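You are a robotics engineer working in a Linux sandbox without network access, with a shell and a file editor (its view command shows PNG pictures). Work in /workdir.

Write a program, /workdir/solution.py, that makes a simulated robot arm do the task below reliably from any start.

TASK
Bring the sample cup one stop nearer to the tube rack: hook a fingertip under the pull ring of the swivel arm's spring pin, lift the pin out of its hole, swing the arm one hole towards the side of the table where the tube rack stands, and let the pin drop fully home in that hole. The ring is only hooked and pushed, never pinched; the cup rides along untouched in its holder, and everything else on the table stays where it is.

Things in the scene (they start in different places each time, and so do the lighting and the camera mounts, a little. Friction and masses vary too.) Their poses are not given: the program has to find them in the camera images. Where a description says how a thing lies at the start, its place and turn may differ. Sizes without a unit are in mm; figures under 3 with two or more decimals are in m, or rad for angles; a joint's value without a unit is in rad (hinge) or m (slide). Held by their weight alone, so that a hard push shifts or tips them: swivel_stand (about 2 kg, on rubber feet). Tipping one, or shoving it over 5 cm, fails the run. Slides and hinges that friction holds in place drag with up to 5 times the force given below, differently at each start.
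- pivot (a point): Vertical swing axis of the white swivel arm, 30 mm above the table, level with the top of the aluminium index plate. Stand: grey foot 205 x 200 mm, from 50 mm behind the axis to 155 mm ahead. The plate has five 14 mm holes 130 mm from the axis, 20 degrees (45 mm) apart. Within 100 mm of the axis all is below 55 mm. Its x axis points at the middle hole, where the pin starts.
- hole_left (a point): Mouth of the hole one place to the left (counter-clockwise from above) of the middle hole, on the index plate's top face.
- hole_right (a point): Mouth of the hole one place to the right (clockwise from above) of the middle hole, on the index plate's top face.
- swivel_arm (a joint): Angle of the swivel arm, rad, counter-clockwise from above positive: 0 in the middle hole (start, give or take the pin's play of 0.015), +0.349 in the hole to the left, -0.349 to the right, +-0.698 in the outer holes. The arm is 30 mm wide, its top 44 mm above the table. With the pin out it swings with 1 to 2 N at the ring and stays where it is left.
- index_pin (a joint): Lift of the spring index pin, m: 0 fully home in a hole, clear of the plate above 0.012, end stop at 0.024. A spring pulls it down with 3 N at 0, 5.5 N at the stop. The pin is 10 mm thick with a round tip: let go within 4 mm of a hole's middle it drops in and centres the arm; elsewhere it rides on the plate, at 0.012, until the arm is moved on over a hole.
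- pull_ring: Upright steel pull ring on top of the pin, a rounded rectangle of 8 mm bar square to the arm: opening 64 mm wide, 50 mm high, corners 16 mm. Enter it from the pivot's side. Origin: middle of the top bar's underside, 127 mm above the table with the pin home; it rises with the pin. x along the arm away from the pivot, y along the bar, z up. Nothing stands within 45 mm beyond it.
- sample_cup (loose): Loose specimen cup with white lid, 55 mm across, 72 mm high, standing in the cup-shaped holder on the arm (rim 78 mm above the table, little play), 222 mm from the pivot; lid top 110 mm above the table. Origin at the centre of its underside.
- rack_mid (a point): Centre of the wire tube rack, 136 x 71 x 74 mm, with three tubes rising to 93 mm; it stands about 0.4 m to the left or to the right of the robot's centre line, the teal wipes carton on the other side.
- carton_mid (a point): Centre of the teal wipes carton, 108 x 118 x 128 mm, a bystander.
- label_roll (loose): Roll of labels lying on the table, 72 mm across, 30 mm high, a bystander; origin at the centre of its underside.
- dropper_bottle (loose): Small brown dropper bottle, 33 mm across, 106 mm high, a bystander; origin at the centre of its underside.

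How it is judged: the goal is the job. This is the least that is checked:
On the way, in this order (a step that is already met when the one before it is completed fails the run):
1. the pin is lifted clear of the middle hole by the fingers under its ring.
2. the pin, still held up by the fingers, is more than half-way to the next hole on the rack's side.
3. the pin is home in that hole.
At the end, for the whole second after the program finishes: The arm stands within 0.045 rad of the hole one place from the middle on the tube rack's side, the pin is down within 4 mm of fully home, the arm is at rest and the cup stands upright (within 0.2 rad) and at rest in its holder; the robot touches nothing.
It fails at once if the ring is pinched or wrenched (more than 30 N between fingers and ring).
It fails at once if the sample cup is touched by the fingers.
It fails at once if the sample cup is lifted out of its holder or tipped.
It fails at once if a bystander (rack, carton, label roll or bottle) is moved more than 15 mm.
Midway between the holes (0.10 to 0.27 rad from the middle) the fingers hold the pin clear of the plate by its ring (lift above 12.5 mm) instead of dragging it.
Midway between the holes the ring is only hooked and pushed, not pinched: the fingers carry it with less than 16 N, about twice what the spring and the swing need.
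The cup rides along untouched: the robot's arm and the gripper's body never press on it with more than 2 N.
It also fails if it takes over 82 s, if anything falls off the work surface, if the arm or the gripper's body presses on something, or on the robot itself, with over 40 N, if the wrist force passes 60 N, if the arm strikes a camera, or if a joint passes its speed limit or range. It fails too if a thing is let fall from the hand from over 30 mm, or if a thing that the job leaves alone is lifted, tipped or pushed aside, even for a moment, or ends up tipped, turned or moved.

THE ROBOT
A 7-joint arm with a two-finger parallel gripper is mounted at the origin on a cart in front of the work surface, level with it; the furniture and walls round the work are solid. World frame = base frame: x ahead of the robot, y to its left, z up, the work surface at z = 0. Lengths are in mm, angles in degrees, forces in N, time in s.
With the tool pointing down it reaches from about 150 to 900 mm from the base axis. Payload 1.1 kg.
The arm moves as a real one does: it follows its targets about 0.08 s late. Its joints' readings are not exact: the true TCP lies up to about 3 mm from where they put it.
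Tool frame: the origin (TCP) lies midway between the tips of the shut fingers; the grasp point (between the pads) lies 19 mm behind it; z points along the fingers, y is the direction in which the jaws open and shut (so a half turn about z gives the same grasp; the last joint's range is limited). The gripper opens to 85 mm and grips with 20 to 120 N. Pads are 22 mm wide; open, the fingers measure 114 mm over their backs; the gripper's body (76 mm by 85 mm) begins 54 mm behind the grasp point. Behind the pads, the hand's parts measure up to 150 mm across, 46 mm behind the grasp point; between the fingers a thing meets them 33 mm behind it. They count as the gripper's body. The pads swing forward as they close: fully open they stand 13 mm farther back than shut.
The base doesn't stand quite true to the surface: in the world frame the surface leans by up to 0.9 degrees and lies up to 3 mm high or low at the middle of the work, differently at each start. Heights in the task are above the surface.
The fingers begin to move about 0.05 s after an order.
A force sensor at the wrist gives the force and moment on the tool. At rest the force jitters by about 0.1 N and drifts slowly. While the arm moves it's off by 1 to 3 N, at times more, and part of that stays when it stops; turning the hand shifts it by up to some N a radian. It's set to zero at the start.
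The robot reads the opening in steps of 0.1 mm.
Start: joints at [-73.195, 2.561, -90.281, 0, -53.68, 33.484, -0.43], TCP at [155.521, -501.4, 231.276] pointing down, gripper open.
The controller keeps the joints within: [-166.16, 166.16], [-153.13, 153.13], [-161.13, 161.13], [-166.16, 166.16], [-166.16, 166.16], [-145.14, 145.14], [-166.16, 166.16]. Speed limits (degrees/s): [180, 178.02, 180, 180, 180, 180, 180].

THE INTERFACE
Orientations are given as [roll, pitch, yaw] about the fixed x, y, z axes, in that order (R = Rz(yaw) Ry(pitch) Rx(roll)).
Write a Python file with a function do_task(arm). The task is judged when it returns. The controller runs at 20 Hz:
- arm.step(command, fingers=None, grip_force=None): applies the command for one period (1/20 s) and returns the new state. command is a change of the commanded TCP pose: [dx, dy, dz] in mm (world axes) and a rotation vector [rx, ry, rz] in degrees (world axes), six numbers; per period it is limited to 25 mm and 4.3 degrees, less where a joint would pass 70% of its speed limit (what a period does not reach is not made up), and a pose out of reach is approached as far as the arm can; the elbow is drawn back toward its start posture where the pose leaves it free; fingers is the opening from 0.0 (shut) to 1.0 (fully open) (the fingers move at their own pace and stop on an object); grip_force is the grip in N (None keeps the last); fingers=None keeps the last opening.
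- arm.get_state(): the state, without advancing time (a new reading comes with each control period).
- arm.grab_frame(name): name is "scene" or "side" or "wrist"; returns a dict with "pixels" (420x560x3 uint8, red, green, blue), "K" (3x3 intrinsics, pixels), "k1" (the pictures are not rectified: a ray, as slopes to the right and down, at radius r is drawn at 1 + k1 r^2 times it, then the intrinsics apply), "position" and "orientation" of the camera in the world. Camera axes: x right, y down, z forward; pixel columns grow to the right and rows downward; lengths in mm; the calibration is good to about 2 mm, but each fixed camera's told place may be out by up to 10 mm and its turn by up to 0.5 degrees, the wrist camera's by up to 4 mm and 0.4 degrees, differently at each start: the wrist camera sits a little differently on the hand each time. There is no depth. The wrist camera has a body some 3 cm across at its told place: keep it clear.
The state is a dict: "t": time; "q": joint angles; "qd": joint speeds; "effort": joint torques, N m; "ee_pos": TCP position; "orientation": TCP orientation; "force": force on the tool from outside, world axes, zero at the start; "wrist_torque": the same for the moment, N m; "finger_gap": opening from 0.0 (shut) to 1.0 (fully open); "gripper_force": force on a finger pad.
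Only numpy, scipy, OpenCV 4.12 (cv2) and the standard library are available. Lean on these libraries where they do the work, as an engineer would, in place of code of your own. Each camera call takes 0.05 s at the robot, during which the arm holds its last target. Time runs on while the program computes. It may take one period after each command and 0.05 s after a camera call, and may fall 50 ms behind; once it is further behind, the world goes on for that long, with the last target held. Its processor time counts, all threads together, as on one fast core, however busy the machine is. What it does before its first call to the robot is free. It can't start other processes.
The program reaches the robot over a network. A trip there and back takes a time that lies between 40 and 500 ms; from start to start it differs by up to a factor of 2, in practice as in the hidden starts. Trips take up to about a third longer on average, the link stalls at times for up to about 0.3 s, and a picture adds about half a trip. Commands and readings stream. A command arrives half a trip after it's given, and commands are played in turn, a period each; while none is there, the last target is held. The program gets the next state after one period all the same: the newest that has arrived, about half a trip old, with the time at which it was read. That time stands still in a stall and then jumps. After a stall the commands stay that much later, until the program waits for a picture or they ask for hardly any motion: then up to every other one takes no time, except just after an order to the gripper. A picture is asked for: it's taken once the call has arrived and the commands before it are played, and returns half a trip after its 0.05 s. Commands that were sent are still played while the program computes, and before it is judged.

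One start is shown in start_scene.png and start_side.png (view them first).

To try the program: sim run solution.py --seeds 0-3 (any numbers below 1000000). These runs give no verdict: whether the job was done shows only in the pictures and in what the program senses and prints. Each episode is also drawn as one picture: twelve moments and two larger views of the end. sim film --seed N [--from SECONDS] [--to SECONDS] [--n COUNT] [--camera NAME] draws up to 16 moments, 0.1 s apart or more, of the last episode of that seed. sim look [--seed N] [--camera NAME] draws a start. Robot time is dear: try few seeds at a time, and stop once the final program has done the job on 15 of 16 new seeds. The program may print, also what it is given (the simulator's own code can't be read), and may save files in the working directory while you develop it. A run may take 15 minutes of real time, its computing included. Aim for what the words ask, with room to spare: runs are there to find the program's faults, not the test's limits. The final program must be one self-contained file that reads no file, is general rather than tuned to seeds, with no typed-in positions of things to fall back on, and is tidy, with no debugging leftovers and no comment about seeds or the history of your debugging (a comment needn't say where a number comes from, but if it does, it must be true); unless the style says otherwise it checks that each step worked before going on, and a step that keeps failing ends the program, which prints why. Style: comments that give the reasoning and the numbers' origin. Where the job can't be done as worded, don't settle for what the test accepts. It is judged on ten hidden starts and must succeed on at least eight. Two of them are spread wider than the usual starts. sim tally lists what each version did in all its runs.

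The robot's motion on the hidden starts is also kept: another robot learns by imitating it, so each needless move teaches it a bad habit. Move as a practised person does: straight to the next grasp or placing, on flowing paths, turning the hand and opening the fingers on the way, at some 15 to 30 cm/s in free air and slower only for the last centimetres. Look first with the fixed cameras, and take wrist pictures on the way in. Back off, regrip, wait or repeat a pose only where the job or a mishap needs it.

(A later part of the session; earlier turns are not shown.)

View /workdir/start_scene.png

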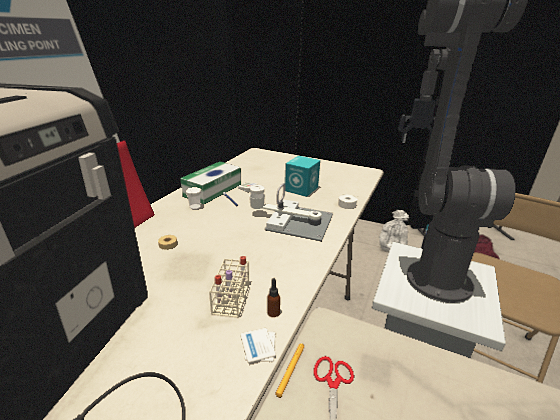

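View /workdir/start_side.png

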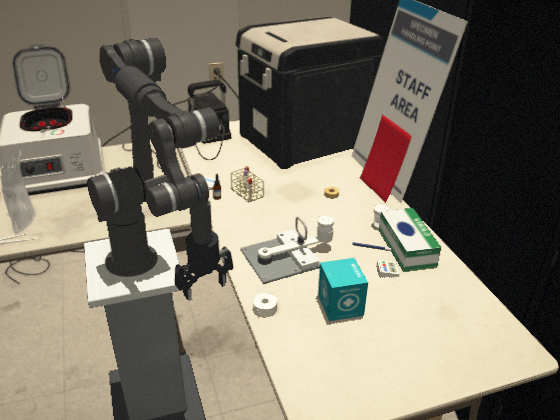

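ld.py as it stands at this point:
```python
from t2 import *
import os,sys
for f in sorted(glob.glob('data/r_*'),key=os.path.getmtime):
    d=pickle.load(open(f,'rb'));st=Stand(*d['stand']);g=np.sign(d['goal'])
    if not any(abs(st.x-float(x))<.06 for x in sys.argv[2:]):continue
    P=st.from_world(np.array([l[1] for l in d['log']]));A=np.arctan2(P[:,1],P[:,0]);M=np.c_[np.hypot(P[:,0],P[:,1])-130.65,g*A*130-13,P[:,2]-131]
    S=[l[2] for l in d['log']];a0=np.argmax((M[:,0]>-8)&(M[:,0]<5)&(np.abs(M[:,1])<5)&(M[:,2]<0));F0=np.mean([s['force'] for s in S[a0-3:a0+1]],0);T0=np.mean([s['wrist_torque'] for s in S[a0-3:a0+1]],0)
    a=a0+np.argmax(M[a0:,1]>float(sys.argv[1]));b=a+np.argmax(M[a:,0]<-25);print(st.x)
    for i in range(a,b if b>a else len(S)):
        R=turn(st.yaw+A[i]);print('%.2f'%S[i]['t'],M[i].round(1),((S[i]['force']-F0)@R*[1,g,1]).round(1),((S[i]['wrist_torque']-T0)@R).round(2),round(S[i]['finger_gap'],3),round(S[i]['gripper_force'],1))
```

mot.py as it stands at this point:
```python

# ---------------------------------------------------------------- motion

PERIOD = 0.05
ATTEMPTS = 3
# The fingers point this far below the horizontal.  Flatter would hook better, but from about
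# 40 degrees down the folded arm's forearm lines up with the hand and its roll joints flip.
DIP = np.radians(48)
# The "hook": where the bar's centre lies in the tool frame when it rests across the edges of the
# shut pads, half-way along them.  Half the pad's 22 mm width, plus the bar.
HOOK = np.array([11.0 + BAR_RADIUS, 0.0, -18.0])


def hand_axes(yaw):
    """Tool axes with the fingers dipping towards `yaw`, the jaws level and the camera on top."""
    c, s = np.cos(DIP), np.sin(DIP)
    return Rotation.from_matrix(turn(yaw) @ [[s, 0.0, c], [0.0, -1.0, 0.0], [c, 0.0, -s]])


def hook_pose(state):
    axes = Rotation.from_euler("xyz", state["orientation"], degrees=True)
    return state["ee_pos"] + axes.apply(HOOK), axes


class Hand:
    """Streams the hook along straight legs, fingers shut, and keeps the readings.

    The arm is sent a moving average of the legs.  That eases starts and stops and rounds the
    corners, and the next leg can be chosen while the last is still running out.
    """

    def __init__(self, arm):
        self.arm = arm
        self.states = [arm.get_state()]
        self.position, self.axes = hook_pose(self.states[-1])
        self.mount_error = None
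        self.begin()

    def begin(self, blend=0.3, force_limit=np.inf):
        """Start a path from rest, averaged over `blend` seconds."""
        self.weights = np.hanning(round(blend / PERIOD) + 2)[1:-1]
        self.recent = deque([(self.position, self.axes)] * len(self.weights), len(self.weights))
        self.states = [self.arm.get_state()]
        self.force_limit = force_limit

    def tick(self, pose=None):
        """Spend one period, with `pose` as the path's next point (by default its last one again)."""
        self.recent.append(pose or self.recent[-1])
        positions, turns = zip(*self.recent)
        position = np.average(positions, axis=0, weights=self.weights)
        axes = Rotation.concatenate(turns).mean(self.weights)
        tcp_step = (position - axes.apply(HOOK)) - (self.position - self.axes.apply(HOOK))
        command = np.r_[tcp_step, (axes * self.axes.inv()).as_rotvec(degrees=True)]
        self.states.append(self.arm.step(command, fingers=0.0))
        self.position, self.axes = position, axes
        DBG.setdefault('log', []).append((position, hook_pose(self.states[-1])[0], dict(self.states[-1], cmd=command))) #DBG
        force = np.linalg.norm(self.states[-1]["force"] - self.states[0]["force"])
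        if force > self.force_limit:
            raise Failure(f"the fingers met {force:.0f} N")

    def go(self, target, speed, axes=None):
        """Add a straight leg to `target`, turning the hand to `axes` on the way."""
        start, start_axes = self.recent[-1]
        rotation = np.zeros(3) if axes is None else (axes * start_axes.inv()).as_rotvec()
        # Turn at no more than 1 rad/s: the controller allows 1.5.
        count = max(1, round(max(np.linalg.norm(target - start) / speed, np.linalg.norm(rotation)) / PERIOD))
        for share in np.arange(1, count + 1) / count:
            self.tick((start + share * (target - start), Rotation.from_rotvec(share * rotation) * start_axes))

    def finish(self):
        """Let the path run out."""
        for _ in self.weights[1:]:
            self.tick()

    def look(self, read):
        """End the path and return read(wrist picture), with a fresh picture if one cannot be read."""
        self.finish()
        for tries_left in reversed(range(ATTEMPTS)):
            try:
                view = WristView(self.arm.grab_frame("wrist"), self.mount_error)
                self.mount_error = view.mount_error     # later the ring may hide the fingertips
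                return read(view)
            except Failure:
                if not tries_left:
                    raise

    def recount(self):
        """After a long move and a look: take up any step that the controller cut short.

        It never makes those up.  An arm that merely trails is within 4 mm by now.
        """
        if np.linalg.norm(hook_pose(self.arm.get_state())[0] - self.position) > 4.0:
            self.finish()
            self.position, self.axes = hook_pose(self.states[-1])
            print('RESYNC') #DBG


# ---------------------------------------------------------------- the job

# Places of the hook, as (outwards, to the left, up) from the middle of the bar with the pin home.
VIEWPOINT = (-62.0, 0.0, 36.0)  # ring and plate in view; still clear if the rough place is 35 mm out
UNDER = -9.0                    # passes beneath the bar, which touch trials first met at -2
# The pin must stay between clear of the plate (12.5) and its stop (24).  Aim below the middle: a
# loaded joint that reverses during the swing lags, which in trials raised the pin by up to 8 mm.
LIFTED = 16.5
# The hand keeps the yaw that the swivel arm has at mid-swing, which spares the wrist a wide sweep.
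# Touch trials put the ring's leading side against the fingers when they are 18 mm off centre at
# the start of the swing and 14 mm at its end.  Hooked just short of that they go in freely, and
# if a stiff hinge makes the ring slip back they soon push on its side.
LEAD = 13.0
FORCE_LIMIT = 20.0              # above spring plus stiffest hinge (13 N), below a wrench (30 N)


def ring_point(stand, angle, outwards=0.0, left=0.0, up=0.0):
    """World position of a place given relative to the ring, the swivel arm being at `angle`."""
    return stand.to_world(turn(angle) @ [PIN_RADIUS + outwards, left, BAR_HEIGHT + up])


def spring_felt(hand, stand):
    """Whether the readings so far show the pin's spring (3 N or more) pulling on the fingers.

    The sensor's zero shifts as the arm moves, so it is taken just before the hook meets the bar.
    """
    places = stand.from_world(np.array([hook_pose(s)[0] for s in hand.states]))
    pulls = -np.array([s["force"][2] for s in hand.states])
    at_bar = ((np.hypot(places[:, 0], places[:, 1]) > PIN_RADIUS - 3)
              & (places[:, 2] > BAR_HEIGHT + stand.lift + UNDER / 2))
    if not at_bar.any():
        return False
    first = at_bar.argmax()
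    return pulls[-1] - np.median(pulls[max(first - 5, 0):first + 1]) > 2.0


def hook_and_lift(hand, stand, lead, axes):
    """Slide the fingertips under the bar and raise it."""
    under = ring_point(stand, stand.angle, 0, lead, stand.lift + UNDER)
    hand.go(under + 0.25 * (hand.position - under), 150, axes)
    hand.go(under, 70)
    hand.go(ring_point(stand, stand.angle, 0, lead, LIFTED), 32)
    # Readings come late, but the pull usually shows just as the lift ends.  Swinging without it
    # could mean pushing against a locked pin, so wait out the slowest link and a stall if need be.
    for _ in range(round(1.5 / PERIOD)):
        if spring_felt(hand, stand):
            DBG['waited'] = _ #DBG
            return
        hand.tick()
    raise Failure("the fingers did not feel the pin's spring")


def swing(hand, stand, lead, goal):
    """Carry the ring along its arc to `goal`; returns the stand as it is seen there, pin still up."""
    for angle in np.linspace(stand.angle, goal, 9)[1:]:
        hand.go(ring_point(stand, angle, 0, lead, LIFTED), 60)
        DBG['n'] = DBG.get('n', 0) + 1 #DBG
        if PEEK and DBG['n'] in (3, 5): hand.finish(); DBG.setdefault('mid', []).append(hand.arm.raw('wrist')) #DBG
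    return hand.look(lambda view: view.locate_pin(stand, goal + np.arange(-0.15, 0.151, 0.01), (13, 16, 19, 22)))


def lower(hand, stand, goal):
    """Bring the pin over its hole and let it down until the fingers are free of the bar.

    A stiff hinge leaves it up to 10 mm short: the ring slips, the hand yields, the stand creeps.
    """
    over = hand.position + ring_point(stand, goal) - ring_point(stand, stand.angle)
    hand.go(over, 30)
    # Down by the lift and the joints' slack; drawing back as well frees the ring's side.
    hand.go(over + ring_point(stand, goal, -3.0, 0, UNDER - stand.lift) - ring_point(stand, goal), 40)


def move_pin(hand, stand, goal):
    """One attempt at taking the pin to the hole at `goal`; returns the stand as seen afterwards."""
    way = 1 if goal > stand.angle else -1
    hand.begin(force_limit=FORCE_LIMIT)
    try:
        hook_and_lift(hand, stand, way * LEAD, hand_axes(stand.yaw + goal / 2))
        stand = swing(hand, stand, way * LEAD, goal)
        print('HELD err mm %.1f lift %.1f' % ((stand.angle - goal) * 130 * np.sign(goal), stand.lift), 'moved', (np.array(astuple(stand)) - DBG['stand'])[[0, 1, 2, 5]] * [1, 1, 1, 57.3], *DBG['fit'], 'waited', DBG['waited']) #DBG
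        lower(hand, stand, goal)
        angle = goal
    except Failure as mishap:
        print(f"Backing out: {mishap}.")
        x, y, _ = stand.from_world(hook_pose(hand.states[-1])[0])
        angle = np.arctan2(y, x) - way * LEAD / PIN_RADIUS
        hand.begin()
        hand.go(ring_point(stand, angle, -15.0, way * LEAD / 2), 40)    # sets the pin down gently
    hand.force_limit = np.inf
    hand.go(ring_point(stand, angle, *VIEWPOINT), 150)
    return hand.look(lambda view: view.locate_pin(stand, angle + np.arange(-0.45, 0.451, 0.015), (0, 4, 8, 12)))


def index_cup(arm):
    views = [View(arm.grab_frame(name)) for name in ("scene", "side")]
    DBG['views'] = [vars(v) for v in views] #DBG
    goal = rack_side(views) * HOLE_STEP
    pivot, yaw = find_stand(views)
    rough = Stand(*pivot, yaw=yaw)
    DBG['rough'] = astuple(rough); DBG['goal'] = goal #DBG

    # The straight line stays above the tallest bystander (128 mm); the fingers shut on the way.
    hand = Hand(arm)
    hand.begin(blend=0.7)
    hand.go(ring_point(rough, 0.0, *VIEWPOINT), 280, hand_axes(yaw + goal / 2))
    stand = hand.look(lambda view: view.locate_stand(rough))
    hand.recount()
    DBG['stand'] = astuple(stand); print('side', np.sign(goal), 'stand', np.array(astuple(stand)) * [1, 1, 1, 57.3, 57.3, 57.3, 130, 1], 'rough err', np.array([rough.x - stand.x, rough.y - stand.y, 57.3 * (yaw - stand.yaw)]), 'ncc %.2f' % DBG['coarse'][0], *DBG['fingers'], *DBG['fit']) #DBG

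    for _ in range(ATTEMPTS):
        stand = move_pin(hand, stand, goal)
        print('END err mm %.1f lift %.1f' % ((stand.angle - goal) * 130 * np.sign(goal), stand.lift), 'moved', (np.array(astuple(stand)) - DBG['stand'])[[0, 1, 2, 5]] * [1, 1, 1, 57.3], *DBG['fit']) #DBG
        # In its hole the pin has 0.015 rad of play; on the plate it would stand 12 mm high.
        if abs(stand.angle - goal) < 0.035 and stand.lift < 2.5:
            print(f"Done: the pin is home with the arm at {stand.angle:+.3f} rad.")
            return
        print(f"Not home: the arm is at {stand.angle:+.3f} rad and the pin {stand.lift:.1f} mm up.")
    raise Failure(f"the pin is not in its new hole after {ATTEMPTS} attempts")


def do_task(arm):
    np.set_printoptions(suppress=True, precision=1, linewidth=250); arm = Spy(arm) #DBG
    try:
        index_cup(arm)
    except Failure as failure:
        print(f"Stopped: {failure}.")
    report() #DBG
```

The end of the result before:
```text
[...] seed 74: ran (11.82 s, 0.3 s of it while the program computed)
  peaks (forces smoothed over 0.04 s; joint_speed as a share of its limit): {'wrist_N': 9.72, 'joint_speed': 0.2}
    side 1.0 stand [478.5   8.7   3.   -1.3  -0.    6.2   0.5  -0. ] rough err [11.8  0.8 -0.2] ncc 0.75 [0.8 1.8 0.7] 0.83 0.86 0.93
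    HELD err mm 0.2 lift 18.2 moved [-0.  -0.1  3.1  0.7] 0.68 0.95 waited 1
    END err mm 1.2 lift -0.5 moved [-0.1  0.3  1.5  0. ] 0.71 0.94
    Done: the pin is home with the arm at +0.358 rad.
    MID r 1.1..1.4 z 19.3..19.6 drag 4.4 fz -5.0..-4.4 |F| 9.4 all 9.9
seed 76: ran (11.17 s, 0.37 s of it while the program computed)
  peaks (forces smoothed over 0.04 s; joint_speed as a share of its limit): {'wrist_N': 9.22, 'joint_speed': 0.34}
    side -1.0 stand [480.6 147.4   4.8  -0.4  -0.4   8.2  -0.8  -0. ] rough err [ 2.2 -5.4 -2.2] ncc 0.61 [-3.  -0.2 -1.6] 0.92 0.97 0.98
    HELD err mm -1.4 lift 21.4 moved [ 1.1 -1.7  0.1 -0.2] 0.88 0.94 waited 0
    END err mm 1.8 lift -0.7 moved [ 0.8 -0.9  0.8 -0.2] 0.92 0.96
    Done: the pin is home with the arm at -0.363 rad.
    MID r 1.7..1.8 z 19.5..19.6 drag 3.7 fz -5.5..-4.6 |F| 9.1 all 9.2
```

```bash
cd /workdir; cp mot.py mot_v1.py; python3 - <<'E'
s=open('mot.py').read()
s=s.replace('''FORCE_LIMIT = 20.0''','''# Sloping fingers that slide deeper in push the whole stand outwards.  So they go in this much too
# deep and are drawn back along their own length during the swing, which leaves the lift as it is.
DRAW = 6.0
FORCE_LIMIT = 20.0''')
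s=s.replace('''    under = ring_point(stand, stand.angle, 0, lead, stand.lift + UNDER)
''','''    deeper = axes.apply([0, 0, DRAW])
    under = ring_point(stand, stand.angle, 0, lead, stand.lift + UNDER) + deeper
''').replace("lead, LIFTED), 32)","lead, LIFTED) + deeper, 32)")
s=s.replace("np.array([hook_pose(s)[0] for s in hand.states]))","np.array([hook_pose(s)[0] for s in hand.states]) - hand.axes.apply([0, 0, DRAW]))")
s=s.replace('''    for angle in np.linspace(stand.angle, goal, 9)[1:]:
        hand.go(ring_point(stand, angle, 0, lead, LIFTED), 60)
''','''    for angle, depth in np.linspace([stand.angle, DRAW], [goal, 0], 10)[1:]:
        hand.go(ring_point(stand, angle, 0, lead, LIFTED) + hand.axes.apply([0, 0, depth]), 50)
''').replace("goal + np.arange(-0.15, 0.151, 0.01)","goal + np.sign(lead) * np.arange(-0.22, 0.09, 0.01)")
open('mot.py','w').write(s)
E
mv data/r_* old/;(cat vis.py fine.py mot.py spy.py; echo PEEK=0) > dev.py; R(){ sim run dev.py --seeds $1 | grep -v -e drawn -e printed -e ' run$' -e side; }; R 25 | tee /tmp/o; grep -q Traceback /tmp/o || for s in 23 16; do R $s; done; python3 ld.py 1 479.1 | cut -c1-45 | head -60
```

```text
seed 25: ran (17.2 s, 0.53 s of it while the program computed)
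  peaks (forces smoothed over 0.04 s; joint_speed as a share of its limit): {'wrist_N': 10.09, 'joint_speed': 0.25}
    HELD err mm -18.5 lift 24.0 moved [-1.2 -8.  -1.2 -2.2] 0.88 0.98 waited 0
    END err mm -4.6 lift 9.1 moved [ -0.3 -11.7  -0.   -2.9] 0.9 0.99
    Not home: the arm is at -0.314 rad and the pin 9.1 mm up.
    HELD err mm -2.9 lift 23.7 moved [ -0.5 -12.9  -1.   -3.1] 0.92 0.99 waited 6
    END err mm -1.5 lift -0.3 moved [ -0.1 -12.6   0.1  -3.1] 0.9 1.0
    Done: the pin is home with the arm at -0.338 rad.
    MID r 1.4..2.2 z 13.2..16.6 drag 4.7 fz -4.7..-4.1 |F| 8.3 all 8.3
seed 23: ran (12.01 s, 0.24 s of it while the program computed)
  peaks (forces smoothed over 0.04 s; joint_speed as a share of its limit): {'wrist_N': 8.78, 'joint_speed': 0.34}
    HELD err mm -11.4 lift 19.6 moved [1.2 2.1 0.2 0.3] 0.82 1.0 waited 0
    END err mm -3.0 lift -0.0 moved [ 3.4  4.6 -0.2  0.7] 0.88 0.97
    Done: the pin is home with the arm at +0.326 rad.
    MID r 0.0..1.2 z 14.0..16.2 drag 4.9 fz -5.0..-4.4 |F| 8.0 all 8.7
seed 16: ran (11.76 s, 0.35 s of it while the program computed)
  peaks (forces smoothed over 0.04 s; joint_speed as a share of its limit): {'wrist_N': 9.58, 'joint_speed': 0.3}
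    HELD err mm -15.8 lift 24.9 moved [-0.8 -5.1 -2.3 -1.9] 0.9 0.9 waited 0
    END err mm -1.1 lift 0.3 moved [-0.1 -7.6 -0.6 -2.2] 0.93 0.97
    Done: the pin is home with the arm at -0.341 rad.
    MID r 3.2..4.9 z 17.4..18.8 drag 5.4 fz -8.2..-5.1 |F| 9.8 all 10.5
479.13627532596263
5.71 [  4.2   1.3 -10.4] [-0.4  0.3  0.9] [-0
5.75 [ 4.9  1.2 -9.3] [-0.1  0.3 -1.2] [-0.02
5.81 [ 4.2  1.3 -8.8] [-1.2  0.6 -1.4] [-0.  
5.85 [ 3.7  1.3 -7.9] [-1.6 -0.2 -2.8] [-0.01
5.91 [ 3.1  1.5 -6.2] [-1.6 -0.2 -3.5] [-0.  
5.96 [ 3.1  1.5 -4.2] [-1.4 -0.4 -3.1] [ 0.01
6.02 [ 3.2  1.6 -1.8] [-2.2 -0.6 -3.6] [0.04 
6.05 [ 3.2  1.6 -0.5] [-2.6 -0.9 -4. ] [0.01 
6.11 [3.3 1.6 1.7] [-2.7 -0.4 -3.8] [0.04 0.6
6.16 [3.3 1.6 3.5] [-2.5 -0.4 -4.1] [0.04 0.7
6.21 [3.4 1.6 5.3] [-2.7 -0.5 -3.9] [0.04 0.7
6.26 [3.4 1.7 7. ] [-2.4 -0.5 -4.2] [0.05 0.8
6.31 [3.4 1.7 8.7] [-3.  -0.6 -4.4] [0.08 0.8
6.36 [ 3.5  2.  10.2] [-2.8 -2.1 -4.7] [0.23 
6.38 [ 3.5  2.2 10.9] [-3.  -3.2 -4.8] [0.38 
6.46 [ 3.5  3.6 12.4] [-3.4 -4.3 -4.1] [0.5  
6.52 [ 3.1  5.9 12.8] [-3.2 -3.7 -4.4] [0.48 
6.56 [ 2.7  8.  12.9] [-3.4 -4.  -4.4] [0.45 
6.61 [ 2.4 10.4 12.9] [-2.  -3.9 -4.7] [0.54 
6.67 [ 2.2 13.3 13.2] [-1.7 -4.3 -4.6] [0.61 
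6.71 [ 2.  15.4 13.5] [-1.7 -4.7 -4.1] [0.61 
6.76 [ 1.8 17.8 13.8] [-2.3 -4.7 -4.2] [0.6  
6.82 [ 1.7 20.7 14.3] [-2.6 -4.7 -4.5] [0.61 
6.87 [ 1.5 23.1 14.7] [-2.9 -4.9 -4.5] [0.61 
6.91 [ 1.5 25.1 15.1] [-4.1 -4.8 -4.7] [0.61 
6.96 [ 1.4 27.5 15.7] [-4.6 -5.1 -4.6] [0.61 
7.02 [ 1.6 30.3 16.6] [-4.2 -4.1 -4.7] [0.55 
7.67 [ 0.3 45.6 17.6] [-2.  -1.9 -4.5] [0.11 
7.72 [ 0.1 45.6 17.4] [-1.5 -2.1 -4.4] [0.12 
7.75 [ 0.  45.7 17.3] [-1.4 -2.  -4.2] [0.13 
7.81 [ 0.1 45.7 17.2] [-1.5 -2.2 -4.2] [0.14 
7.86 [ 0.1 45.7 17.2] [-1.6 -2.2 -4.3] [0.15 
7.91 [ 0.  45.7 17.2] [-1.5 -2.1 -4.2] [0.15 
7.95 [ 0.  45.7 17.2] [-1.5 -2.2 -4.2] [0.15 
8.02 [ 0.  45.7 17.2] [-1.4 -2.3 -4.1] [0.16 
8.05 [ 0.  45.7 17.1] [-1.2 -2.5 -4. ] [0.18 
8.11 [ 0.  45.9 17. ] [-1.5 -3.8 -4. ] [0.32 
8.17 [ 0.1 46.5 16.9] [-1.9 -4.5 -4.1] [0.43 
8.19 [ 0.1 47.  16.8] [-2.4 -4.5 -4.1] [0.45 
8.24 [ 0.3 48.3 16.7] [-2.7 -4.6 -3.8] [0.43 
8.32 [ 0.6 50.7 16.6] [-4.8 -5.  -3.8] [0.43 
8.37 [ 0.8 52.3 16.4] [-4.7 -4.3 -4.5] [0.4  
8.39 [ 0.9 53.1 16.4] [-4.5 -4.3 -4.7] [0.38 
8.46 [ 1.3 55.2 16.4] [-4.5 -4.  -4.2] [0.37 
8.47 [ 1.4 55.7 16.4] [-4.4 -4.1 -4. ] [0.34 
8.57 [ 1.9 58.4 16.3] [-4.5 -4.4 -4.3] [0.32 
8.61 [ 2.1 59.6 16.2] [-5.  -4.  -4.3] [0.36 
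8.67 [ 2.5 61.2 16. ] [-4.8 -4.1 -3.9] [0.32 
8.71 [ 2.8 62.1 15.8] [-4.7 -3.8 -3.8] [0.33 
8.77 [ 3.  63.  15.4] [-4.2 -3.9 -3.8] [0.32 
8.82 [ 3.  63.3 15. ] [-4.2 -3.6 -3.7] [0.31 
8.86 [ 2.9 63.4 14.2] [-3.4 -4.  -3.6] [0.31 
8.91 [ 2.8 63.4 12.9] [-3.2 -3.8 -3.6] [0.28 
8.97 [ 2.8 63.4 10.9] [-3.4 -3.6 -3.1] [0.29 
9.00 [ 3.  63.3  9.8] [-5.  -2.9 -0.1] [0.29 
9.06 [ 3.7 63.3  8.1] [-6.9 -1.9  3.3] [0.31 
9.09 [ 3.8 63.3  7. ] [-5.9 -1.5  2.4] [0.3  
9.17 [ 4.1 63.4  4.9] [-4.3 -1.   2. ] [0.24 
9.22 [ 4.4 63.5  3.6] [-3.3 -1.7  2.4] [0.27
```

```bash
cd /workdir; cp mot_v1.py mot.py; sed -i 's|yaw + goal / 2|yaw + goal|; s|goal + np.arange(-0.15, 0.151, 0.01)|goal + np.sign(lead) * np.arange(-0.22, 0.09, 0.01)|; s|LIFTED), 60)|LIFTED), 50)|; s|goal, 9)|goal, 10)|' mot.py
mv data/r_* old/;(cat vis.py fine.py mot.py spy.py; echo PEEK=0) > dev.py; R(){ sim run dev.py --seeds $1 | grep -v -e drawn -e printed -e ' run$'; }; R 25 | tee /tmp/o; grep -q Traceback /tmp/o || for s in 23 16; do R $s; done; python3 ld.py 1 479.1 479.2 479.0 479.3 478.9| cut -c1-45 | head -60
```

```text
seed 25: ran (11.57 s, 0.3 s of it while the program computed)
  peaks (forces smoothed over 0.04 s; joint_speed as a share of its limit): {'wrist_N': 8.11, 'joint_speed': 0.33}
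    side -1.0 stand [479.6 -89.5   3.5  -0.5   0.2  -3.7  -1.   -0. ] rough err [-9.3  5.  -2.3] ncc 0.68 [-3.  -0.8 -2.4] 0.92 0.95 0.98
    HELD err mm -10.0 lift 23.9 moved [ 0.1 -4.3 -1.1 -0.9] 0.87 1.0 waited 0
    END err mm 0.1 lift -0.2 moved [ 0.8 -4.9 -0.  -1.1] 0.9 0.98
    Done: the pin is home with the arm at -0.350 rad.
    MID r -0.1..1.4 z 17.1..19.0 drag 4.3 fz -5.2..-4.4 |F| 8.7 all 8.7
seed 23: ran (12.07 s, 0.27 s of it while the program computed)
  peaks (forces smoothed over 0.04 s; joint_speed as a share of its limit): {'wrist_N': 8.84, 'joint_speed': 0.27}
    side 1.0 stand [439.   61.6   3.   -0.9  -0.6 -12.9   0.1  -0. ] rough err [-12.8   1.8   0.9] ncc 0.70 [-1.6  1.8 -5.4] 0.77 0.96 0.94
    HELD err mm -13.2 lift 17.3 moved [2.5 4.5 1.3 0.2] 0.85 1.0 waited 0
    END err mm -2.8 lift -0.3 moved [5.2 6.8 0.7 0.9] 0.89 0.93
    Done: the pin is home with the arm at +0.327 rad.
    MID r -1.4..-1.2 z 18.4..18.5 drag 4.6 fz -5.2..-4.8 |F| 7.5 all 9.0
seed 16: ran (11.77 s, 0.31 s of it while the program computed)
  peaks (forces smoothed over 0.04 s; joint_speed as a share of its limit): {'wrist_N': 10.29, 'joint_speed': 0.32}
    side -1.0 stand [498.4  20.1   7.9  -0.4  -0.   -4.7   0.5   0. ] rough err [-0.6  7.8 -1.3] ncc 0.60 [-4.3  1.3 -1.7] 0.82 0.9 0.93
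    HELD err mm -16.9 lift 22.9 moved [ 1.9 -3.7 -0.9 -0.9] 0.9 1.0 waited 2
    END err mm -2.5 lift 0.2 moved [ 3.5 -8.6 -0.4 -1.8] 0.91 0.97
    Done: the pin is home with the arm at -0.330 rad.
    MID r 2.0..2.2 z 20.2..20.5 drag 5.3 fz -5.5..-4.2 |F| 8.9 all 10.2
```

```bash
cd /workdir; cp mot_v1.py mot.py; python3 - <<'E'
s=open('mot.py').read()
a=s.index('def swing');b=s.index('def move_pin')
s=s[:a]+'''def swing(hand, stand, lead, goal):
    """Carry the ring along its arc until the pin is over the hole; returns the stand as last seen."""
    for angle in np.linspace(stand.angle, goal, 9)[1:]:
        hand.go(ring_point(stand, angle, 0, lead, LIFTED), 60)
    # A stiff hinge has left the pin up to 19 mm short in trials: the ring slips on the fingers,
    # the hand yields and the stand creeps.  Only a picture shows all three, so look before lowering.
    angles = goal + np.sign(lead) * np.arange(-0.22, 0.09, 0.01)
    for _ in range(ATTEMPTS):
        stand = hand.look(lambda view: view.locate_pin(stand, angles, (13, 16, 19, 22)))
        print('HELD err mm %.1f lift %.1f' % ((stand.angle - goal) * 130 * np.sign(goal), stand.lift), 'moved', (np.array(astuple(stand)) - DBG['stand'])[[0, 1, 2, 5]] * [1, 1, 1, 57.3], *DBG['fit'], 'waited', DBG['waited']) #DBG
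        short = (goal - stand.angle) * PIN_RADIUS
        # In trials the last mm came by itself while lowering, and about a seventh of a push was lost.
        push = 1.15 * (short - np.clip(short, -1, 1))
        step = ring_point(stand, stand.angle + push / PIN_RADIUS, 0, lead) - ring_point(stand, stand.angle, 0, lead)
        hand.go(hand.target + step, 30)
        if abs(short) < 12:         # after a longer push the pin may still miss, so check again
            break
    return stand


def lower(hand, stand, goal):
    """Let the pin down into the hole, and go on down until the fingers are free of the bar.

    Drawing back a little meanwhile also frees the ring's side from the fingers' flared backs.
    """
    hand.go(hand.target + ring_point(stand, goal, -3.0, 0, UNDER - stand.lift) - ring_point(stand, goal), 40)


'''+s[b:]
a=s.index("        print('HELD",s.index('def move_pin'));b=s.index('\n',a)+1;s=s[:a]+s[b:]
s=s.replace('''    def tick(self''','''    @property
    def target(self):
        """Where the legs given so far end."""
        return self.recent[-1][0]

    def tick(self''')
s=s.replace("FORCE_LIMIT = 20.0              # above spring plus stiffest hinge (13 N), below a wrench (30 N)","FORCE_LIMIT = 20.0              # trials needed 12 N at most; 30 N would wrench the ring (task)")
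open('mot.py','w').write(s)
E
mv data/r_* old/;(cat vis.py fine.py mot.py spy.py; echo PEEK=0) > dev.py; R(){ sim run dev.py --seeds $1 | grep -v -e drawn -e printed -e ' run$' -e side; }; R 25 | tee /tmp/o; grep -q Traceback /tmp/o || for s in 23 19 44; do R $s; done
cat > build.py <<'E'
import re
s=''.join(l for f in('vis.py','fine.py','mot.py') for l in [*open(f),'\n'] if '#DBG' not in l)
s=re.sub(r'\n{4,}','\n\n\n',s).rstrip()+'\n';open('solution.py','w').write(s)
E
python3 build.py; cat solution.py
```

```text
seed 25: ran (12.44 s, 0.37 s of it while the program computed)
  peaks (forces smoothed over 0.04 s; joint_speed as a share of its limit): {'wrist_N': 8.17, 'joint_speed': 0.25}
    HELD err mm -18.6 lift 20.8 moved [ 1.  -8.2 -0.8 -1.8] 0.86 1.0 waited 0
    HELD err mm -1.5 lift 14.7 moved [  1.2 -11.5  -0.7  -2. ] 0.89 0.98 waited 0
    END err mm -0.7 lift -0.2 moved [  1.7 -11.   -0.3  -2.1] 0.91 0.98
    Done: the pin is home with the arm at -0.344 rad.
    MID r -1.6..-1.1 z 15.6..16.2 drag 4.8 fz -4.5..-3.6 |F| 8.1 all 8.1
seed 23: ran (12.77 s, 0.25 s of it while the program computed)
  peaks (forces smoothed over 0.04 s; joint_speed as a share of its limit): {'wrist_N': 8.77, 'joint_speed': 0.34}
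    HELD err mm -14.2 lift 16.2 moved [1.6 2.1 0.1 0.3] 0.84 1.0 waited 0
    HELD err mm -1.2 lift 15.4 moved [ 3.5  4.7 -0.2  0.6] 0.89 0.98 waited 0
    END err mm -0.9 lift -0.4 moved [4.3 4.8 0.1 0.5] 0.88 0.94
    Done: the pin is home with the arm at +0.342 rad.
    MID r -1.9..-1.8 z 17.7..17.7 drag 4.9 fz -4.8..-4.8 |F| 7.3 all 8.5
seed 19: ran (12.25 s, 0.3 s of it while the program computed)
  peaks (forces smoothed over 0.04 s; joint_speed as a share of its limit): {'wrist_N': 10.39, 'joint_speed': 0.27}
    HELD err mm -9.8 lift 17.3 moved [0.4 1.1 0.1 0. ] 0.89 0.97 waited 2
    END err mm -0.9 lift 0.5 moved [ 1.4  1.4 -0.1 -0. ] 0.85 0.97
    Done: the pin is home with the arm at +0.342 rad.
    MID r -1.1..-0.9 z 17.1..17.7 drag 5.3 fz -4.3..-4.1 |F| 9.2 all 10.5
seed 44: ran (11.26 s, 0.3 s of it while the program computed)
  peaks (forces smoothed over 0.04 s; joint_speed as a share of its limit): {'wrist_N': 8.59, 'joint_speed': 0.22}
    HELD err mm 0.6 lift 18.9 moved [ 1.1  1.6  2.1 -0. ] 0.93 0.92 waited 0
    END err mm 2.1 lift -0.2 moved [ 0.5  0.6  1.2 -0. ] 0.9 0.97
    Done: the pin is home with the arm at +0.365 rad.
    MID r 1.2..1.2 z 19.5..19.6 drag 1.8 fz -5.3..-4.6 |F| 8.3 all 8.3
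"""Move the swivel arm one hole towards the tube rack by the pull ring of its spring pin.

The fixed cameras give the rack's side and the stand's rough place.  One wrist picture on the
way in gives the ring's place relative to the fingertips.  The shut fingers then go through the
ring from the pivot's side, lift it, carry it along its arc, lower it and leave.  The wrist force
confirms the hook, and a last wrist picture confirms that the pin is home in the right hole.

Units: mm, N, s and rad.  "Task" marks a number from the task's description.
"""
from collections import deque
from dataclasses import astuple, dataclass, replace

import cv2
import numpy as np
from scipy.ndimage import gaussian_filter1d, map_coordinates
from scipy.optimize import least_squares
from scipy.spatial.transform import Rotation

# ---- The stand.  Its frame: origin on the table under the pivot, x towards the middle hole.
PIN_RADIUS = 130.0                      # task: pivot to pin
HOLE_STEP = np.radians(20)              # task
HOLE_SIZE = 14.0                        # task
FOOT = (-50.0, 155.0, 100.0, 8.0)       # x from, x to, half width (task); top (from pictures)
PLATE = (87.0, 149.0, 98.0, 30.0)       # outline measured in wrist pictures; top from the task
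SWIVEL = (-20.0, 190.0, 15.0, 44.0)     # ends estimated from pictures; the rest from the task
CUP = (195.0, 249.0, 27.0, 110.0)       # task
BAR_RADIUS = 4.0                        # task
BAR_HEIGHT = 127.0 + BAR_RADIUS         # task: centre line of the ring's top bar, pin home
UP = np.array([0.0, 0.0, 1.0])


class Failure(Exception):
    """A step did not work."""


def turn(angle):
    """Matrix of a turn about the vertical."""
    c, s = np.cos(angle), np.sin(angle)
    return np.array([[c, -s, 0.0], [s, c, 0.0], [0.0, 0.0, 1.0]])


class View:
    """A picture with its camera model."""

    def __init__(self, frame):
        self.pixels = np.asarray(frame["pixels"])
        K = np.asarray(frame["K"], float)
        self.focal, self.centre, self.k1 = np.diag(K)[:2], K[:2, 2], frame["k1"]
        self.position = np.array(frame["position"], float)
        self.axes = Rotation.from_euler("xyz", frame["orientation"], degrees=True).as_matrix()

    def project(self, points):
        local = (points - self.position) @ self.axes
        slope = local[..., :2] / local[..., 2:]
        return slope * (1 + self.k1 * (slope ** 2).sum(-1, keepdims=True)) * self.focal + self.centre

    def from_above(self, xs, ys, height):
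        """The picture redrawn on a level plane; columns follow xs and rows follow ys."""
        x, y = np.meshgrid(xs, ys)
        uv = self.project(np.dstack([x, y, np.full(x.shape, height)])).astype(np.float32)
        return cv2.remap(self.pixels, uv, None, cv2.INTER_LINEAR)


# ---------------------------------------------------------------- fixed cameras

CELL = 5.0      # a fixed camera's pixel covers about this much of the table


def rack_side(views):
    """+1 if the rack stands on the left, -1 if on the right.

    The wire rack is mostly air, but the teal carton always stands opposite it (task) and is the
    only large thing of that hue, so the teal area on each half of the table decides.
    """
    xs, ys = np.arange(250, 800, CELL), np.arange(-650, 650, CELL)
    area = {1: 0.0, -1: 0.0}
    for view in views:
        hsv = cv2.cvtColor(view.from_above(xs, ys, 64.0), cv2.COLOR_RGB2HSV)    # carton's mid height
        teal = cv2.inRange(hsv, (80, 70, 50), (100, 255, 255))
        teal = cv2.morphologyEx(teal, cv2.MORPH_OPEN, np.ones((3, 3), np.uint8))
        for side in area:
            area[side] += np.count_nonzero(teal[side * ys > 150]) * CELL ** 2
    carton = max(area, key=area.get)
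    if area[carton] < max(108 * 118 / 2, 2 * area[-carton]):     # half of its smallest face
        raise Failure("cannot tell on which side the carton, and so the rack, stands")
    return -carton


def table_tones(picture):
    """How much darker and how much bluer than the beige table each pixel is.

    Shadows are as dark as the stand's grey foot but not as blue.  Both tones are clipped to
    the stand's own range, so that black or teal things do not outweigh it.
    """
    relative = (picture + 1.0) / np.median(picture + 1.0, axis=(0, 1))
    darkness = np.minimum(1 - relative.mean(-1), 0.5)
    blueness = np.clip(2 * np.log(relative[..., 2] / relative[..., 0]), -0.1, 0.5)
    return np.dstack([darkness, blueness]).astype(np.float32)


def stand_template(yaw, lean, half):
    """The stand's tones (see table_tones) as View.from_above shows it, centred on the foot.

    `lean` is how far a point is displaced in that drawing per mm of its height.
    """
    image = np.zeros((2 * half + 1, 2 * half + 1, 2), np.float32)
    middle = (FOOT[0] + FOOT[1]) / 2
    # Box, its underside's height, and by eye: the darkness of its walls and top, and its blueness.
    for (x0, x1, w, top), bottom, wall, face, blue in (
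            (FOOT, 0, 0.5, 0.4, 0.4), (PLATE, FOOT[3], 0.3, 0.1, 0.3),
            (SWIVEL, 32, 0.2, -0.05, 0.1), (CUP, 32, 0.2, 0.0, 0.2)):
        outline = np.array([[x0, -w], [x1, -w], [x1, w], [x0, w]]) - [middle, 0]
        outline = outline @ turn(yaw)[:2, :2].T
        low, high = (np.int32(16 * ((outline + lean * z) / CELL + half)) for z in (bottom, top))
        cv2.fillConvexPoly(image, cv2.convexHull(np.vstack([low, high])), (wall, blue), shift=4)
        cv2.fillConvexPoly(image, high, (face, blue), shift=4)
    return cv2.GaussianBlur(image, (0, 0), 0.8)


def find_stand(views):
    """Rough pivot (x, y) and yaw of the stand, by matching its template over the table's middle."""
    half = 28                                   # cells: the foot at any yaw and some table round it
    xs, ys = np.arange(250, 850, CELL), np.arange(-420, 420, CELL)
    yaws = np.radians(np.arange(-51, 52, 3))
    scores = []
    for view in views:
        tones = table_tones(view.from_above(xs, ys, 0.0))
        lean = ([xs.mean(), ys.mean()] - view.position[:2]) / view.position[2]
        scores.append([cv2.matchTemplate(tones, stand_template(yaw, lean, half), cv2.TM_CCOEFF_NORMED)
                       for yaw in yaws])
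    # The cameras' told poses are out by enough to move their peaks some 25 mm each.
    slack = 5
    kernel = np.ones((2 * slack + 1,) * 2, np.uint8)
    joint = np.mean([[cv2.dilate(s, kernel) for s in per_yaw] for per_yaw in scores], axis=0)
    k, row, col = np.unravel_index(joint.argmax(), joint.shape)
    if joint.max() < 0.4:
        raise Failure("the fixed cameras do not show the swivel stand")
    r0, c0 = max(row - slack, 0), max(col - slack, 0)
    peaks = [cv2.minMaxLoc(s[k][r0:row + slack + 1, c0:col + slack + 1])[3] for s in scores]
    centre = np.array([xs[c0 + half], ys[r0 + half]]) + CELL * np.mean(peaks, axis=0)
    return centre - turn(yaws[k])[:2, 0] * (FOOT[0] + FOOT[1]) / 2, yaws[k]


# ---------------------------------------------------------------- wrist camera

# The wrist camera's told pose in the tool frame, read off the frames and states.
MOUNT_POSITION = np.array([79.2, -20.8, -143.5])
MOUNT_AXES = Rotation.from_euler("xyz", [-17.9, 0, 90], degrees=True).as_matrix()
# Edges of one shut finger in the tool frame, measured in wrist pictures; the other finger is
# its mirror image.  Each is listed so that its darker side lies against edge_normals().
FINGER_EDGES = (
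    ((11, 1.45, -2), (11, 1.45, -33)),          # black rubber against the pad's grey plate
    ((11, 7.1, -33), (11, 7.1, -14)),           # that plate against the black finger
    ((11, 2.8, 0), (11, 5.5, 0)),               # the pad's tip
    ((7, 8.5, -3.4), (7, 11.0, -3.4)),          # the finger's shoulder
    ((7, 13.7, -9.4), (7, 14.4, -29)),          # the finger's back
    ((13.5, 31.1, -47.2), (13.5, 52, -72.5)),   # the outer link
)
# Pixels that the shut gripper can hide, whichever way the camera sits.
GRIPPER_OUTLINE = np.array([[95, 420], [255, 298], [294, 296], [294, 258], [312, 244], [356, 244],
                            [392, 294], [445, 294], [560, 345], [560, 420]])


def edge(a, b, spacing=4.0):
    """Samples of a straight edge, as pairs of points a little apart: shape (n, 2, 3)."""
    a, b = np.array(a, float), np.array(b, float)
    count = max(2, round(np.linalg.norm(b - a) / spacing))
    return a + ((np.arange(count)[:, None, None] + [[0.5], [0.51]]) / count) * (b - a)


def edge_normals(view, samples):
    """Pixels of edge samples, and the unit normals of the edges there."""
    uv = view.project(samples)
    along = uv[..., 1, :] - uv[..., 0, :]
    return uv[..., 0, :], along[..., ::-1] * [1, -1] / np.linalg.norm(along, axis=-1, keepdims=True)


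def level_grid(reach, step):
    """Shifts in x and y of up to `reach` either way."""
    steps = np.arange(-reach, reach + step / 2, step)
    return np.array([(x, y, 0.0) for x in steps for y in steps])


def fixed_edges():
    """Edges of the index plate's top, its free holes and the foot's sides."""
    x0, x1, w, z = PLATE
    corners = [(x0, -w, z), (x1, -w, z), (x1, w, z), (x0, w, z)]
    parts = [edge(corners[i - 1], corners[i]) for i in range(4)]
    parts += [edge((0, y, FOOT[3]), (80, y, FOOT[3]), 8) for y in (-FOOT[2], FOOT[2])]
    a = np.radians(np.arange(0, 360, 36))[:, None] + [0, 0.01]
    rim = HOLE_SIZE / 2 * np.stack([np.cos(a), np.sin(a), 0 * a], -1)
    parts += [rim + turn(k * HOLE_STEP) @ [PIN_RADIUS, 0, z] for k in range(-2, 3)]
    return np.vstack(parts)


def ring_centre_line():
    """The ring's 64 x 50 opening plus the bar; pictures show each corner as two straight pieces."""
    a = np.radians([0, 45, 90])
    quarter = np.c_[20 + 16 * np.cos(a), 13 + 16 * np.sin(a)]
    half = np.vstack([quarter, quarter[::-1] * [-1, 1]])
    loop = [(PIN_RADIUS, y, BAR_HEIGHT - 29 + z) for y, z in np.vstack([half, -half])]
    return np.vstack([edge(loop[i - 1], loop[i], 3.0) for i in range(len(loop))])


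FIXED_EDGES, RING_LINE = fixed_edges(), ring_centre_line()


@dataclass
class Stand:
    """Pose of the stand in the world, with the swivel arm's angle and the pin's lift."""
    x: float
    y: float
    z: float = 0.0
    roll: float = 0.0
    pitch: float = 0.0
    yaw: float = 0.0
    angle: float = 0.0
    lift: float = 0.0

    def axes(self):
        return Rotation.from_euler("xyz", [self.roll, self.pitch, self.yaw]).as_matrix()

    def to_world(self, points):
        return points @ self.axes().T + [self.x, self.y, self.z]

    def from_world(self, points):
        return (points - [self.x, self.y, self.z]) @ self.axes()

    def shifted(self, shift):
        return replace(self, x=self.x + shift[0], y=self.y + shift[1])

    def ring_edges(self, view):
        """Both outlines of the round bar as `view` sees them."""
        line = self.to_world(RING_LINE @ turn(self.angle).T + self.lift * UP)
        out = np.cross(line[:, 1] - line[:, 0], line[:, 0] - view.position)[:, None]
        out *= BAR_RADIUS / np.linalg.norm(out, axis=-1, keepdims=True)
        return np.vstack([line + out, line - out])


class WristView(View):
    """A wrist picture with the fingers shut, its camera placed by where it shows the fingers.

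    The told camera place may be out by 4 mm, too much for a pin that must land within 4 mm.
    After this correction, places found in the picture are right relative to the fingertips.
    """

    def __init__(self, frame, mount_error=None):
        """`mount_error`, in camera axes, is found from the fingers unless an earlier picture gave it."""
        super().__init__(frame)
        self.colours = cv2.GaussianBlur(self.pixels.astype(np.float32), (0, 0), 0.7)
        self.gripper = cv2.fillPoly(np.zeros(self.pixels.shape[:2], np.uint8), [GRIPPER_OUTLINE], 1)
        self.mount_error = self.find_mount_error() if mount_error is None else mount_error
        self.position += self.axes @ self.mount_error

    def find_mount_error(self):
        tool_axes = self.axes @ MOUNT_AXES.T
        finger = np.vstack([edge(a, b, 2.0) for a, b in FINGER_EDGES])
        fingers = np.vstack([finger, finger[:, ::-1] * [1, -1, 1]])
        fingers = (fingers - MOUNT_POSITION) @ tool_axes.T + self.position
        shifts = level_grid(9, 1.0) @ self.axes.T
        shift = shifts[self.score(fingers + shifts[:, None, None], 1, signed=True).argmax()]
        shift, found = self.fit(lambda s: fingers + s, shift, np.zeros(3), 3.0, signed=True)
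        if found.mean() < 0.6:
            raise Failure("the wrist picture does not show the shut fingers")
        return -shift @ self.axes

    def contrast(self, uv, normals, offsets, signed):
        """Relative colour step across each edge, at each of the `offsets` (pixels) along its normal.

        Relative, so that shade does not weaken an edge.  `signed` edges must get brighter along
        the normal.  For the others hue counts too: by the light, plate and ring can be darker
        than the table, brighter, or just as bright.
        """
        def colours_at(distances):
            spots = np.float32(uv[..., None, :] + distances[:, None] * normals[..., None, :])
< truncated lines 302-341 >
... ** 2)), (v - expected) / spread]

            values = least_squares(residuals, values, x_scale=spread, max_nfev=6).x
        return values, seen & (np.abs(misses(values)) < 1.0)

    def plate_in_sight(self, stand):
        """Those of the fixed edges that gripper, ring and swivel arm leave in sight."""
        hidden = self.gripper.copy()
        for u, v in self.project(stand.ring_edges(self)[:, 0]):
            cv2.circle(hidden, (round(u), round(v)), 7, 1, -1)
        uv = self.project(stand.to_world(FIXED_EDGES[:, 0]))
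        beside_arm = np.abs(FIXED_EDGES[:, 0] @ turn(stand.angle)[:, 1]) > SWIVEL[2] + 7
        return FIXED_EDGES[beside_arm & (map_coordinates(hidden, uv.T[::-1], order=0, cval=1) == 0)]

    def ring_in_sight(self, stand):
        """Which of the ring's edges lie neither within its own outline nor behind the fingers."""
        points = stand.ring_edges(self)[:, 0]
        bar = points.reshape(2, -1, 3).mean(0) - self.position
        rays = (points - self.position) / np.linalg.norm(points - self.position, axis=1, keepdims=True)
        on_outline = ((bar ** 2).sum(1) - (rays @ bar.T) ** 2).min(1) > (0.9 * BAR_RADIUS) ** 2
        on_gripper = map_coordinates(self.gripper, self.project(points).T[::-1], order=0) > 0
        return on_outline & ~(on_gripper & (points[:, 2] < points[:, 2].mean()))

    def fit_stand(self, start, expected, spread):
        """Fit the ring, the plate and the foot together."""
        fixed, in_sight = self.plate_in_sight(start), self.ring_in_sight(start)

        def model(values):
            stand = Stand(*values)
            return np.vstack([stand.to_world(fixed), stand.ring_edges(self)[in_sight]])

        values, found = self.fit(model, astuple(start), astuple(expected), np.array(astuple(spread)))
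        if min(part.mean() for part in np.split(found, [len(fixed)])) < 0.6:
            raise Failure("the wrist picture does not match the ring and the index plate")
        return Stand(*values)

    def locate_stand(self, rough):
        """The stand's exact pose, the pin being in the middle hole, given the fixed cameras' guess."""
        # The ring first, as it is small enough for the guessed yaw to do.  Its shadow or a
        # highlight can pass for it, so keep its few best places and let the plate choose.
        shifts = level_grid(39, 3.0)
        ring_scores = self.score(rough.ring_edges(self)[::2] + shifts[:, None, None], 2)
        best = np.argsort(ring_scores)[-8:]
        pin = rough.to_world(np.array([PIN_RADIUS, 0, 0]))
        # Turning about the pin, or sliding along the ray to the ring, moves only the plate.
        ray = pin + BAR_HEIGHT * UP - self.position
        options = [Stand(*(pin + z * ray / ray[2] - turn(yaw)[:, 0] * PIN_RADIUS), yaw=yaw)
                   for yaw in rough.yaw + np.radians(np.arange(-9, 9.1, 1.5)) for z in (-5, 3, 11)]
        plates = np.array([option.to_world(FIXED_EDGES[::2]) for option in options])
        scores = np.array([ring_scores[i] + self.score(plates + shifts[i], 2) for i in best])
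        i, k = np.unravel_index(scores.argmax(), scores.shape)
        start = options[k].shifted(shifts[best[i]])
        # Spreads: table height and lean plus the robot's own errors, and the pin's play (task).
        return self.fit_stand(start, replace(start, z=0.0), Stand(30, 30, 4, 0.008, 0.008, 0.1, 0.01, 0.01))

    def locate_pin(self, stand, angles, lifts):
        """The stand again, seeking the arm's angle and the pin's lift near the values listed."""
        # A stiff hinge drags the stand a few mm over the table, so first find the plate anew.
        fixed = self.plate_in_sight(replace(stand, angle=np.mean(angles), lift=np.mean(lifts)))
        shifts = level_grid(14, 2.0)
        options = [replace(stand, yaw=stand.yaw + yaw) for yaw in np.radians([-3, -1.5, 0, 1.5, 3])]
        scores = np.array([self.score(option.to_world(fixed) + shifts[:, None, None], 1) for option in options])
        k, i = np.unravel_index(scores.argmax(), scores.shape)
        options = [replace(options[k].shifted(shifts[i]), angle=a, lift=h) for a in angles for h in lifts]
        start = options[self.score(np.array([option.ring_edges(self) for option in options]), 2).argmax()]
        return self.fit_stand(start, start, Stand(4, 4, 1.5, 0.015, 0.008, 0.02, 0.1, 10))


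# ---------------------------------------------------------------- motion

PERIOD = 0.05
ATTEMPTS = 3
# The fingers point this far below the horizontal.  Flatter would hook better, but from about
# 40 degrees down the folded arm's forearm lines up with the hand and its roll joints flip.
DIP = np.radians(48)
# The "hook": where the bar's centre lies in the tool frame when it rests across the edges of the
# shut pads, half-way along them.  Half the pad's 22 mm width, plus the bar.
HOOK = np.array([11.0 + BAR_RADIUS, 0.0, -18.0])


def hand_axes(yaw):
    """Tool axes with the fingers dipping towards `yaw`, the jaws level and the camera on top."""
    c, s = np.cos(DIP), np.sin(DIP)
    return Rotation.from_matrix(turn(yaw) @ [[s, 0.0, c], [0.0, -1.0, 0.0], [c, 0.0, -s]])


def hook_pose(state):
    axes = Rotation.from_euler("xyz", state["orientation"], degrees=True)
    return state["ee_pos"] + axes.apply(HOOK), axes


class Hand:
    """Streams the hook along straight legs, fingers shut, and keeps the readings.

    The arm is sent a moving average of the legs.  That eases starts and stops and rounds the
    corners, and the next leg can be chosen while the last is still running out.
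    """

    def __init__(self, arm):
        self.arm = arm
        self.states = [arm.get_state()]
        self.position, self.axes = hook_pose(self.states[-1])
        self.mount_error = None
        self.begin()

    def begin(self, blend=0.3, force_limit=np.inf):
        """Start a path from rest, averaged over `blend` seconds."""
        self.weights = np.hanning(round(blend / PERIOD) + 2)[1:-1]
        self.recent = deque([(self.position, self.axes)] * len(self.weights), len(self.weights))
        self.states = [self.arm.get_state()]
        self.force_limit = force_limit

    @property
    def target(self):
        """Where the legs given so far end."""
        return self.recent[-1][0]

    def tick(self, pose=None):
        """Spend one period, with `pose` as the path's next point (by default its last one again)."""
        self.recent.append(pose or self.recent[-1])
        positions, turns = zip(*self.recent)
        position = np.average(positions, axis=0, weights=self.weights)
        axes = Rotation.concatenate(turns).mean(self.weights)
        tcp_step = (position - axes.apply(HOOK)) - (self.position - self.axes.apply(HOOK))
        command = np.r_[tcp_step, (axes * self.axes.inv()).as_rotvec(degrees=True)]
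        self.states.append(self.arm.step(command, fingers=0.0))
        self.position, self.axes = position, axes
        force = np.linalg.norm(self.states[-1]["force"] - self.states[0]["force"])
        if force > self.force_limit:
            raise Failure(f"the fingers met {force:.0f} N")

    def go(self, target, speed, axes=None):
        """Add a straight leg to `target`, turning the hand to `axes` on the way."""
        start, start_axes = self.recent[-1]
        rotation = np.zeros(3) if axes is None else (axes * start_axes.inv()).as_rotvec()
        # Turn at no more than 1 rad/s: the controller allows 1.5.
        count = max(1, round(max(np.linalg.norm(target - start) / speed, np.linalg.norm(rotation)) / PERIOD))
        for share in np.arange(1, count + 1) / count:
            self.tick((start + share * (target - start), Rotation.from_rotvec(share * rotation) * start_axes))

    def finish(self):
        """Let the path run out."""
        for _ in self.weights[1:]:
            self.tick()

    def look(self, read):
        """End the path and return read(wrist picture), with a fresh picture if one cannot be read."""
        self.finish()
        for tries_left in reversed(range(ATTEMPTS)):
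            try:
                view = WristView(self.arm.grab_frame("wrist"), self.mount_error)
                self.mount_error = view.mount_error     # later the ring may hide the fingertips
                return read(view)
            except Failure:
                if not tries_left:
                    raise

    def recount(self):
        """After a long move and a look: take up any step that the controller cut short.

        It never makes those up.  An arm that merely trails is within 4 mm by now.
        """
        if np.linalg.norm(hook_pose(self.arm.get_state())[0] - self.position) > 4.0:
            self.finish()
            self.position, self.axes = hook_pose(self.states[-1])


# ---------------------------------------------------------------- the job

# Places of the hook, as (outwards, to the left, up) from the middle of the bar with the pin home.
VIEWPOINT = (-62.0, 0.0, 36.0)  # ring and plate in view; still clear if the rough place is 35 mm out
UNDER = -9.0                    # passes beneath the bar, which touch trials first met at -2
# The pin must stay between clear of the plate (12.5) and its stop (24).  Aim below the middle: a
# loaded joint that reverses during the swing lags, which in trials raised the pin by up to 8 mm.
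LIFTED = 16.5
# The hand keeps the yaw that the swivel arm has at mid-swing, which spares the wrist a wide sweep.
# Touch trials put the ring's leading side against the fingers when they are 18 mm off centre at
# the start of the swing and 14 mm at its end.  Hooked just short of that they go in freely, and
# if a stiff hinge makes the ring slip back they soon push on its side.
LEAD = 13.0
FORCE_LIMIT = 20.0              # trials needed 12 N at most; 30 N would wrench the ring (task)


def ring_point(stand, angle, outwards=0.0, left=0.0, up=0.0):
    """World position of a place given relative to the ring, the swivel arm being at `angle`."""
    return stand.to_world(turn(angle) @ [PIN_RADIUS + outwards, left, BAR_HEIGHT + up])


def spring_felt(hand, stand):
    """Whether the readings so far show the pin's spring (3 N or more) pulling on the fingers.

    The sensor's zero shifts as the arm moves, so it is taken just before the hook meets the bar.
    """
    places = stand.from_world(np.array([hook_pose(s)[0] for s in hand.states]))
    pulls = -np.array([s["force"][2] for s in hand.states])
    at_bar = ((np.hypot(places[:, 0], places[:, 1]) > PIN_RADIUS - 3)
              & (places[:, 2] > BAR_HEIGHT + stand.lift + UNDER / 2))
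    if not at_bar.any():
        return False
    first = at_bar.argmax()
    return pulls[-1] - np.median(pulls[max(first - 5, 0):first + 1]) > 2.0


def hook_and_lift(hand, stand, lead, axes):
    """Slide the fingertips under the bar and raise it."""
    under = ring_point(stand, stand.angle, 0, lead, stand.lift + UNDER)
    hand.go(under + 0.25 * (hand.position - under), 150, axes)
    hand.go(under, 70)
    hand.go(ring_point(stand, stand.angle, 0, lead, LIFTED), 32)
    # Readings come late, but the pull usually shows just as the lift ends.  Swinging without it
    # could mean pushing against a locked pin, so wait out the slowest link and a stall if need be.
    for _ in range(round(1.5 / PERIOD)):
        if spring_felt(hand, stand):
            return
        hand.tick()
    raise Failure("the fingers did not feel the pin's spring")


def swing(hand, stand, lead, goal):
    """Carry the ring along its arc until the pin is over the hole; returns the stand as last seen."""
    for angle in np.linspace(stand.angle, goal, 9)[1:]:
        hand.go(ring_point(stand, angle, 0, lead, LIFTED), 60)
    # A stiff hinge has left the pin up to 19 mm short in trials: the ring slips on the fingers,
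    # the hand yields and the stand creeps.  Only a picture shows all three, so look before lowering.
    angles = goal + np.sign(lead) * np.arange(-0.22, 0.09, 0.01)
    for _ in range(ATTEMPTS):
        stand = hand.look(lambda view: view.locate_pin(stand, angles, (13, 16, 19, 22)))
        short = (goal - stand.angle) * PIN_RADIUS
        # In trials the last mm came by itself while lowering, and about a seventh of a push was lost.
        push = 1.15 * (short - np.clip(short, -1, 1))
        step = ring_point(stand, stand.angle + push / PIN_RADIUS, 0, lead) - ring_point(stand, stand.angle, 0, lead)
        hand.go(hand.target + step, 30)
        if abs(short) < 12:         # after a longer push the pin may still miss, so check again
            break
    return stand


def lower(hand, stand, goal):
    """Let the pin down into the hole, and go on down until the fingers are free of the bar.

    Drawing back a little meanwhile also frees the ring's side from the fingers' flared backs.
    """
    hand.go(hand.target + ring_point(stand, goal, -3.0, 0, UNDER - stand.lift) - ring_point(stand, goal), 40)


def move_pin(hand, stand, goal):
    """One attempt at taking the pin to the hole at `goal`; returns the stand as seen afterwards."""
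    way = 1 if goal > stand.angle else -1
    hand.begin(force_limit=FORCE_LIMIT)
    try:
        hook_and_lift(hand, stand, way * LEAD, hand_axes(stand.yaw + goal / 2))
        stand = swing(hand, stand, way * LEAD, goal)
        lower(hand, stand, goal)
        angle = goal
    except Failure as mishap:
        print(f"Backing out: {mishap}.")
        x, y, _ = stand.from_world(hook_pose(hand.states[-1])[0])
        angle = np.arctan2(y, x) - way * LEAD / PIN_RADIUS
        hand.begin()
        hand.go(ring_point(stand, angle, -15.0, way * LEAD / 2), 40)    # sets the pin down gently
    hand.force_limit = np.inf
    hand.go(ring_point(stand, angle, *VIEWPOINT), 150)
    return hand.look(lambda view: view.locate_pin(stand, angle + np.arange(-0.45, 0.451, 0.015), (0, 4, 8, 12)))


def index_cup(arm):
    views = [View(arm.grab_frame(name)) for name in ("scene", "side")]
    goal = rack_side(views) * HOLE_STEP
    pivot, yaw = find_stand(views)
    rough = Stand(*pivot, yaw=yaw)

    # The straight line stays above the tallest bystander (128 mm); the fingers shut on the way.
    hand = Hand(arm)
    hand.begin(blend=0.7)
    hand.go(ring_point(rough, 0.0, *VIEWPOINT), 280, hand_axes(yaw + goal / 2))
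    stand = hand.look(lambda view: view.locate_stand(rough))
    hand.recount()

    for _ in range(ATTEMPTS):
        stand = move_pin(hand, stand, goal)
        # In its hole the pin has 0.015 rad of play; on the plate it would stand 12 mm high.
        if abs(stand.angle - goal) < 0.035 and stand.lift < 2.5:
            print(f"Done: the pin is home with the arm at {stand.angle:+.3f} rad.")
            return
        print(f"Not home: the arm is at {stand.angle:+.3f} rad and the pin {stand.lift:.1f} mm up.")
    raise Failure(f"the pin is not in its new hole after {ATTEMPTS} attempts")


def do_task(arm):
    try:
        index_cup(arm)
    except Failure as failure:
        print(f"Stopped: {failure}.")
```

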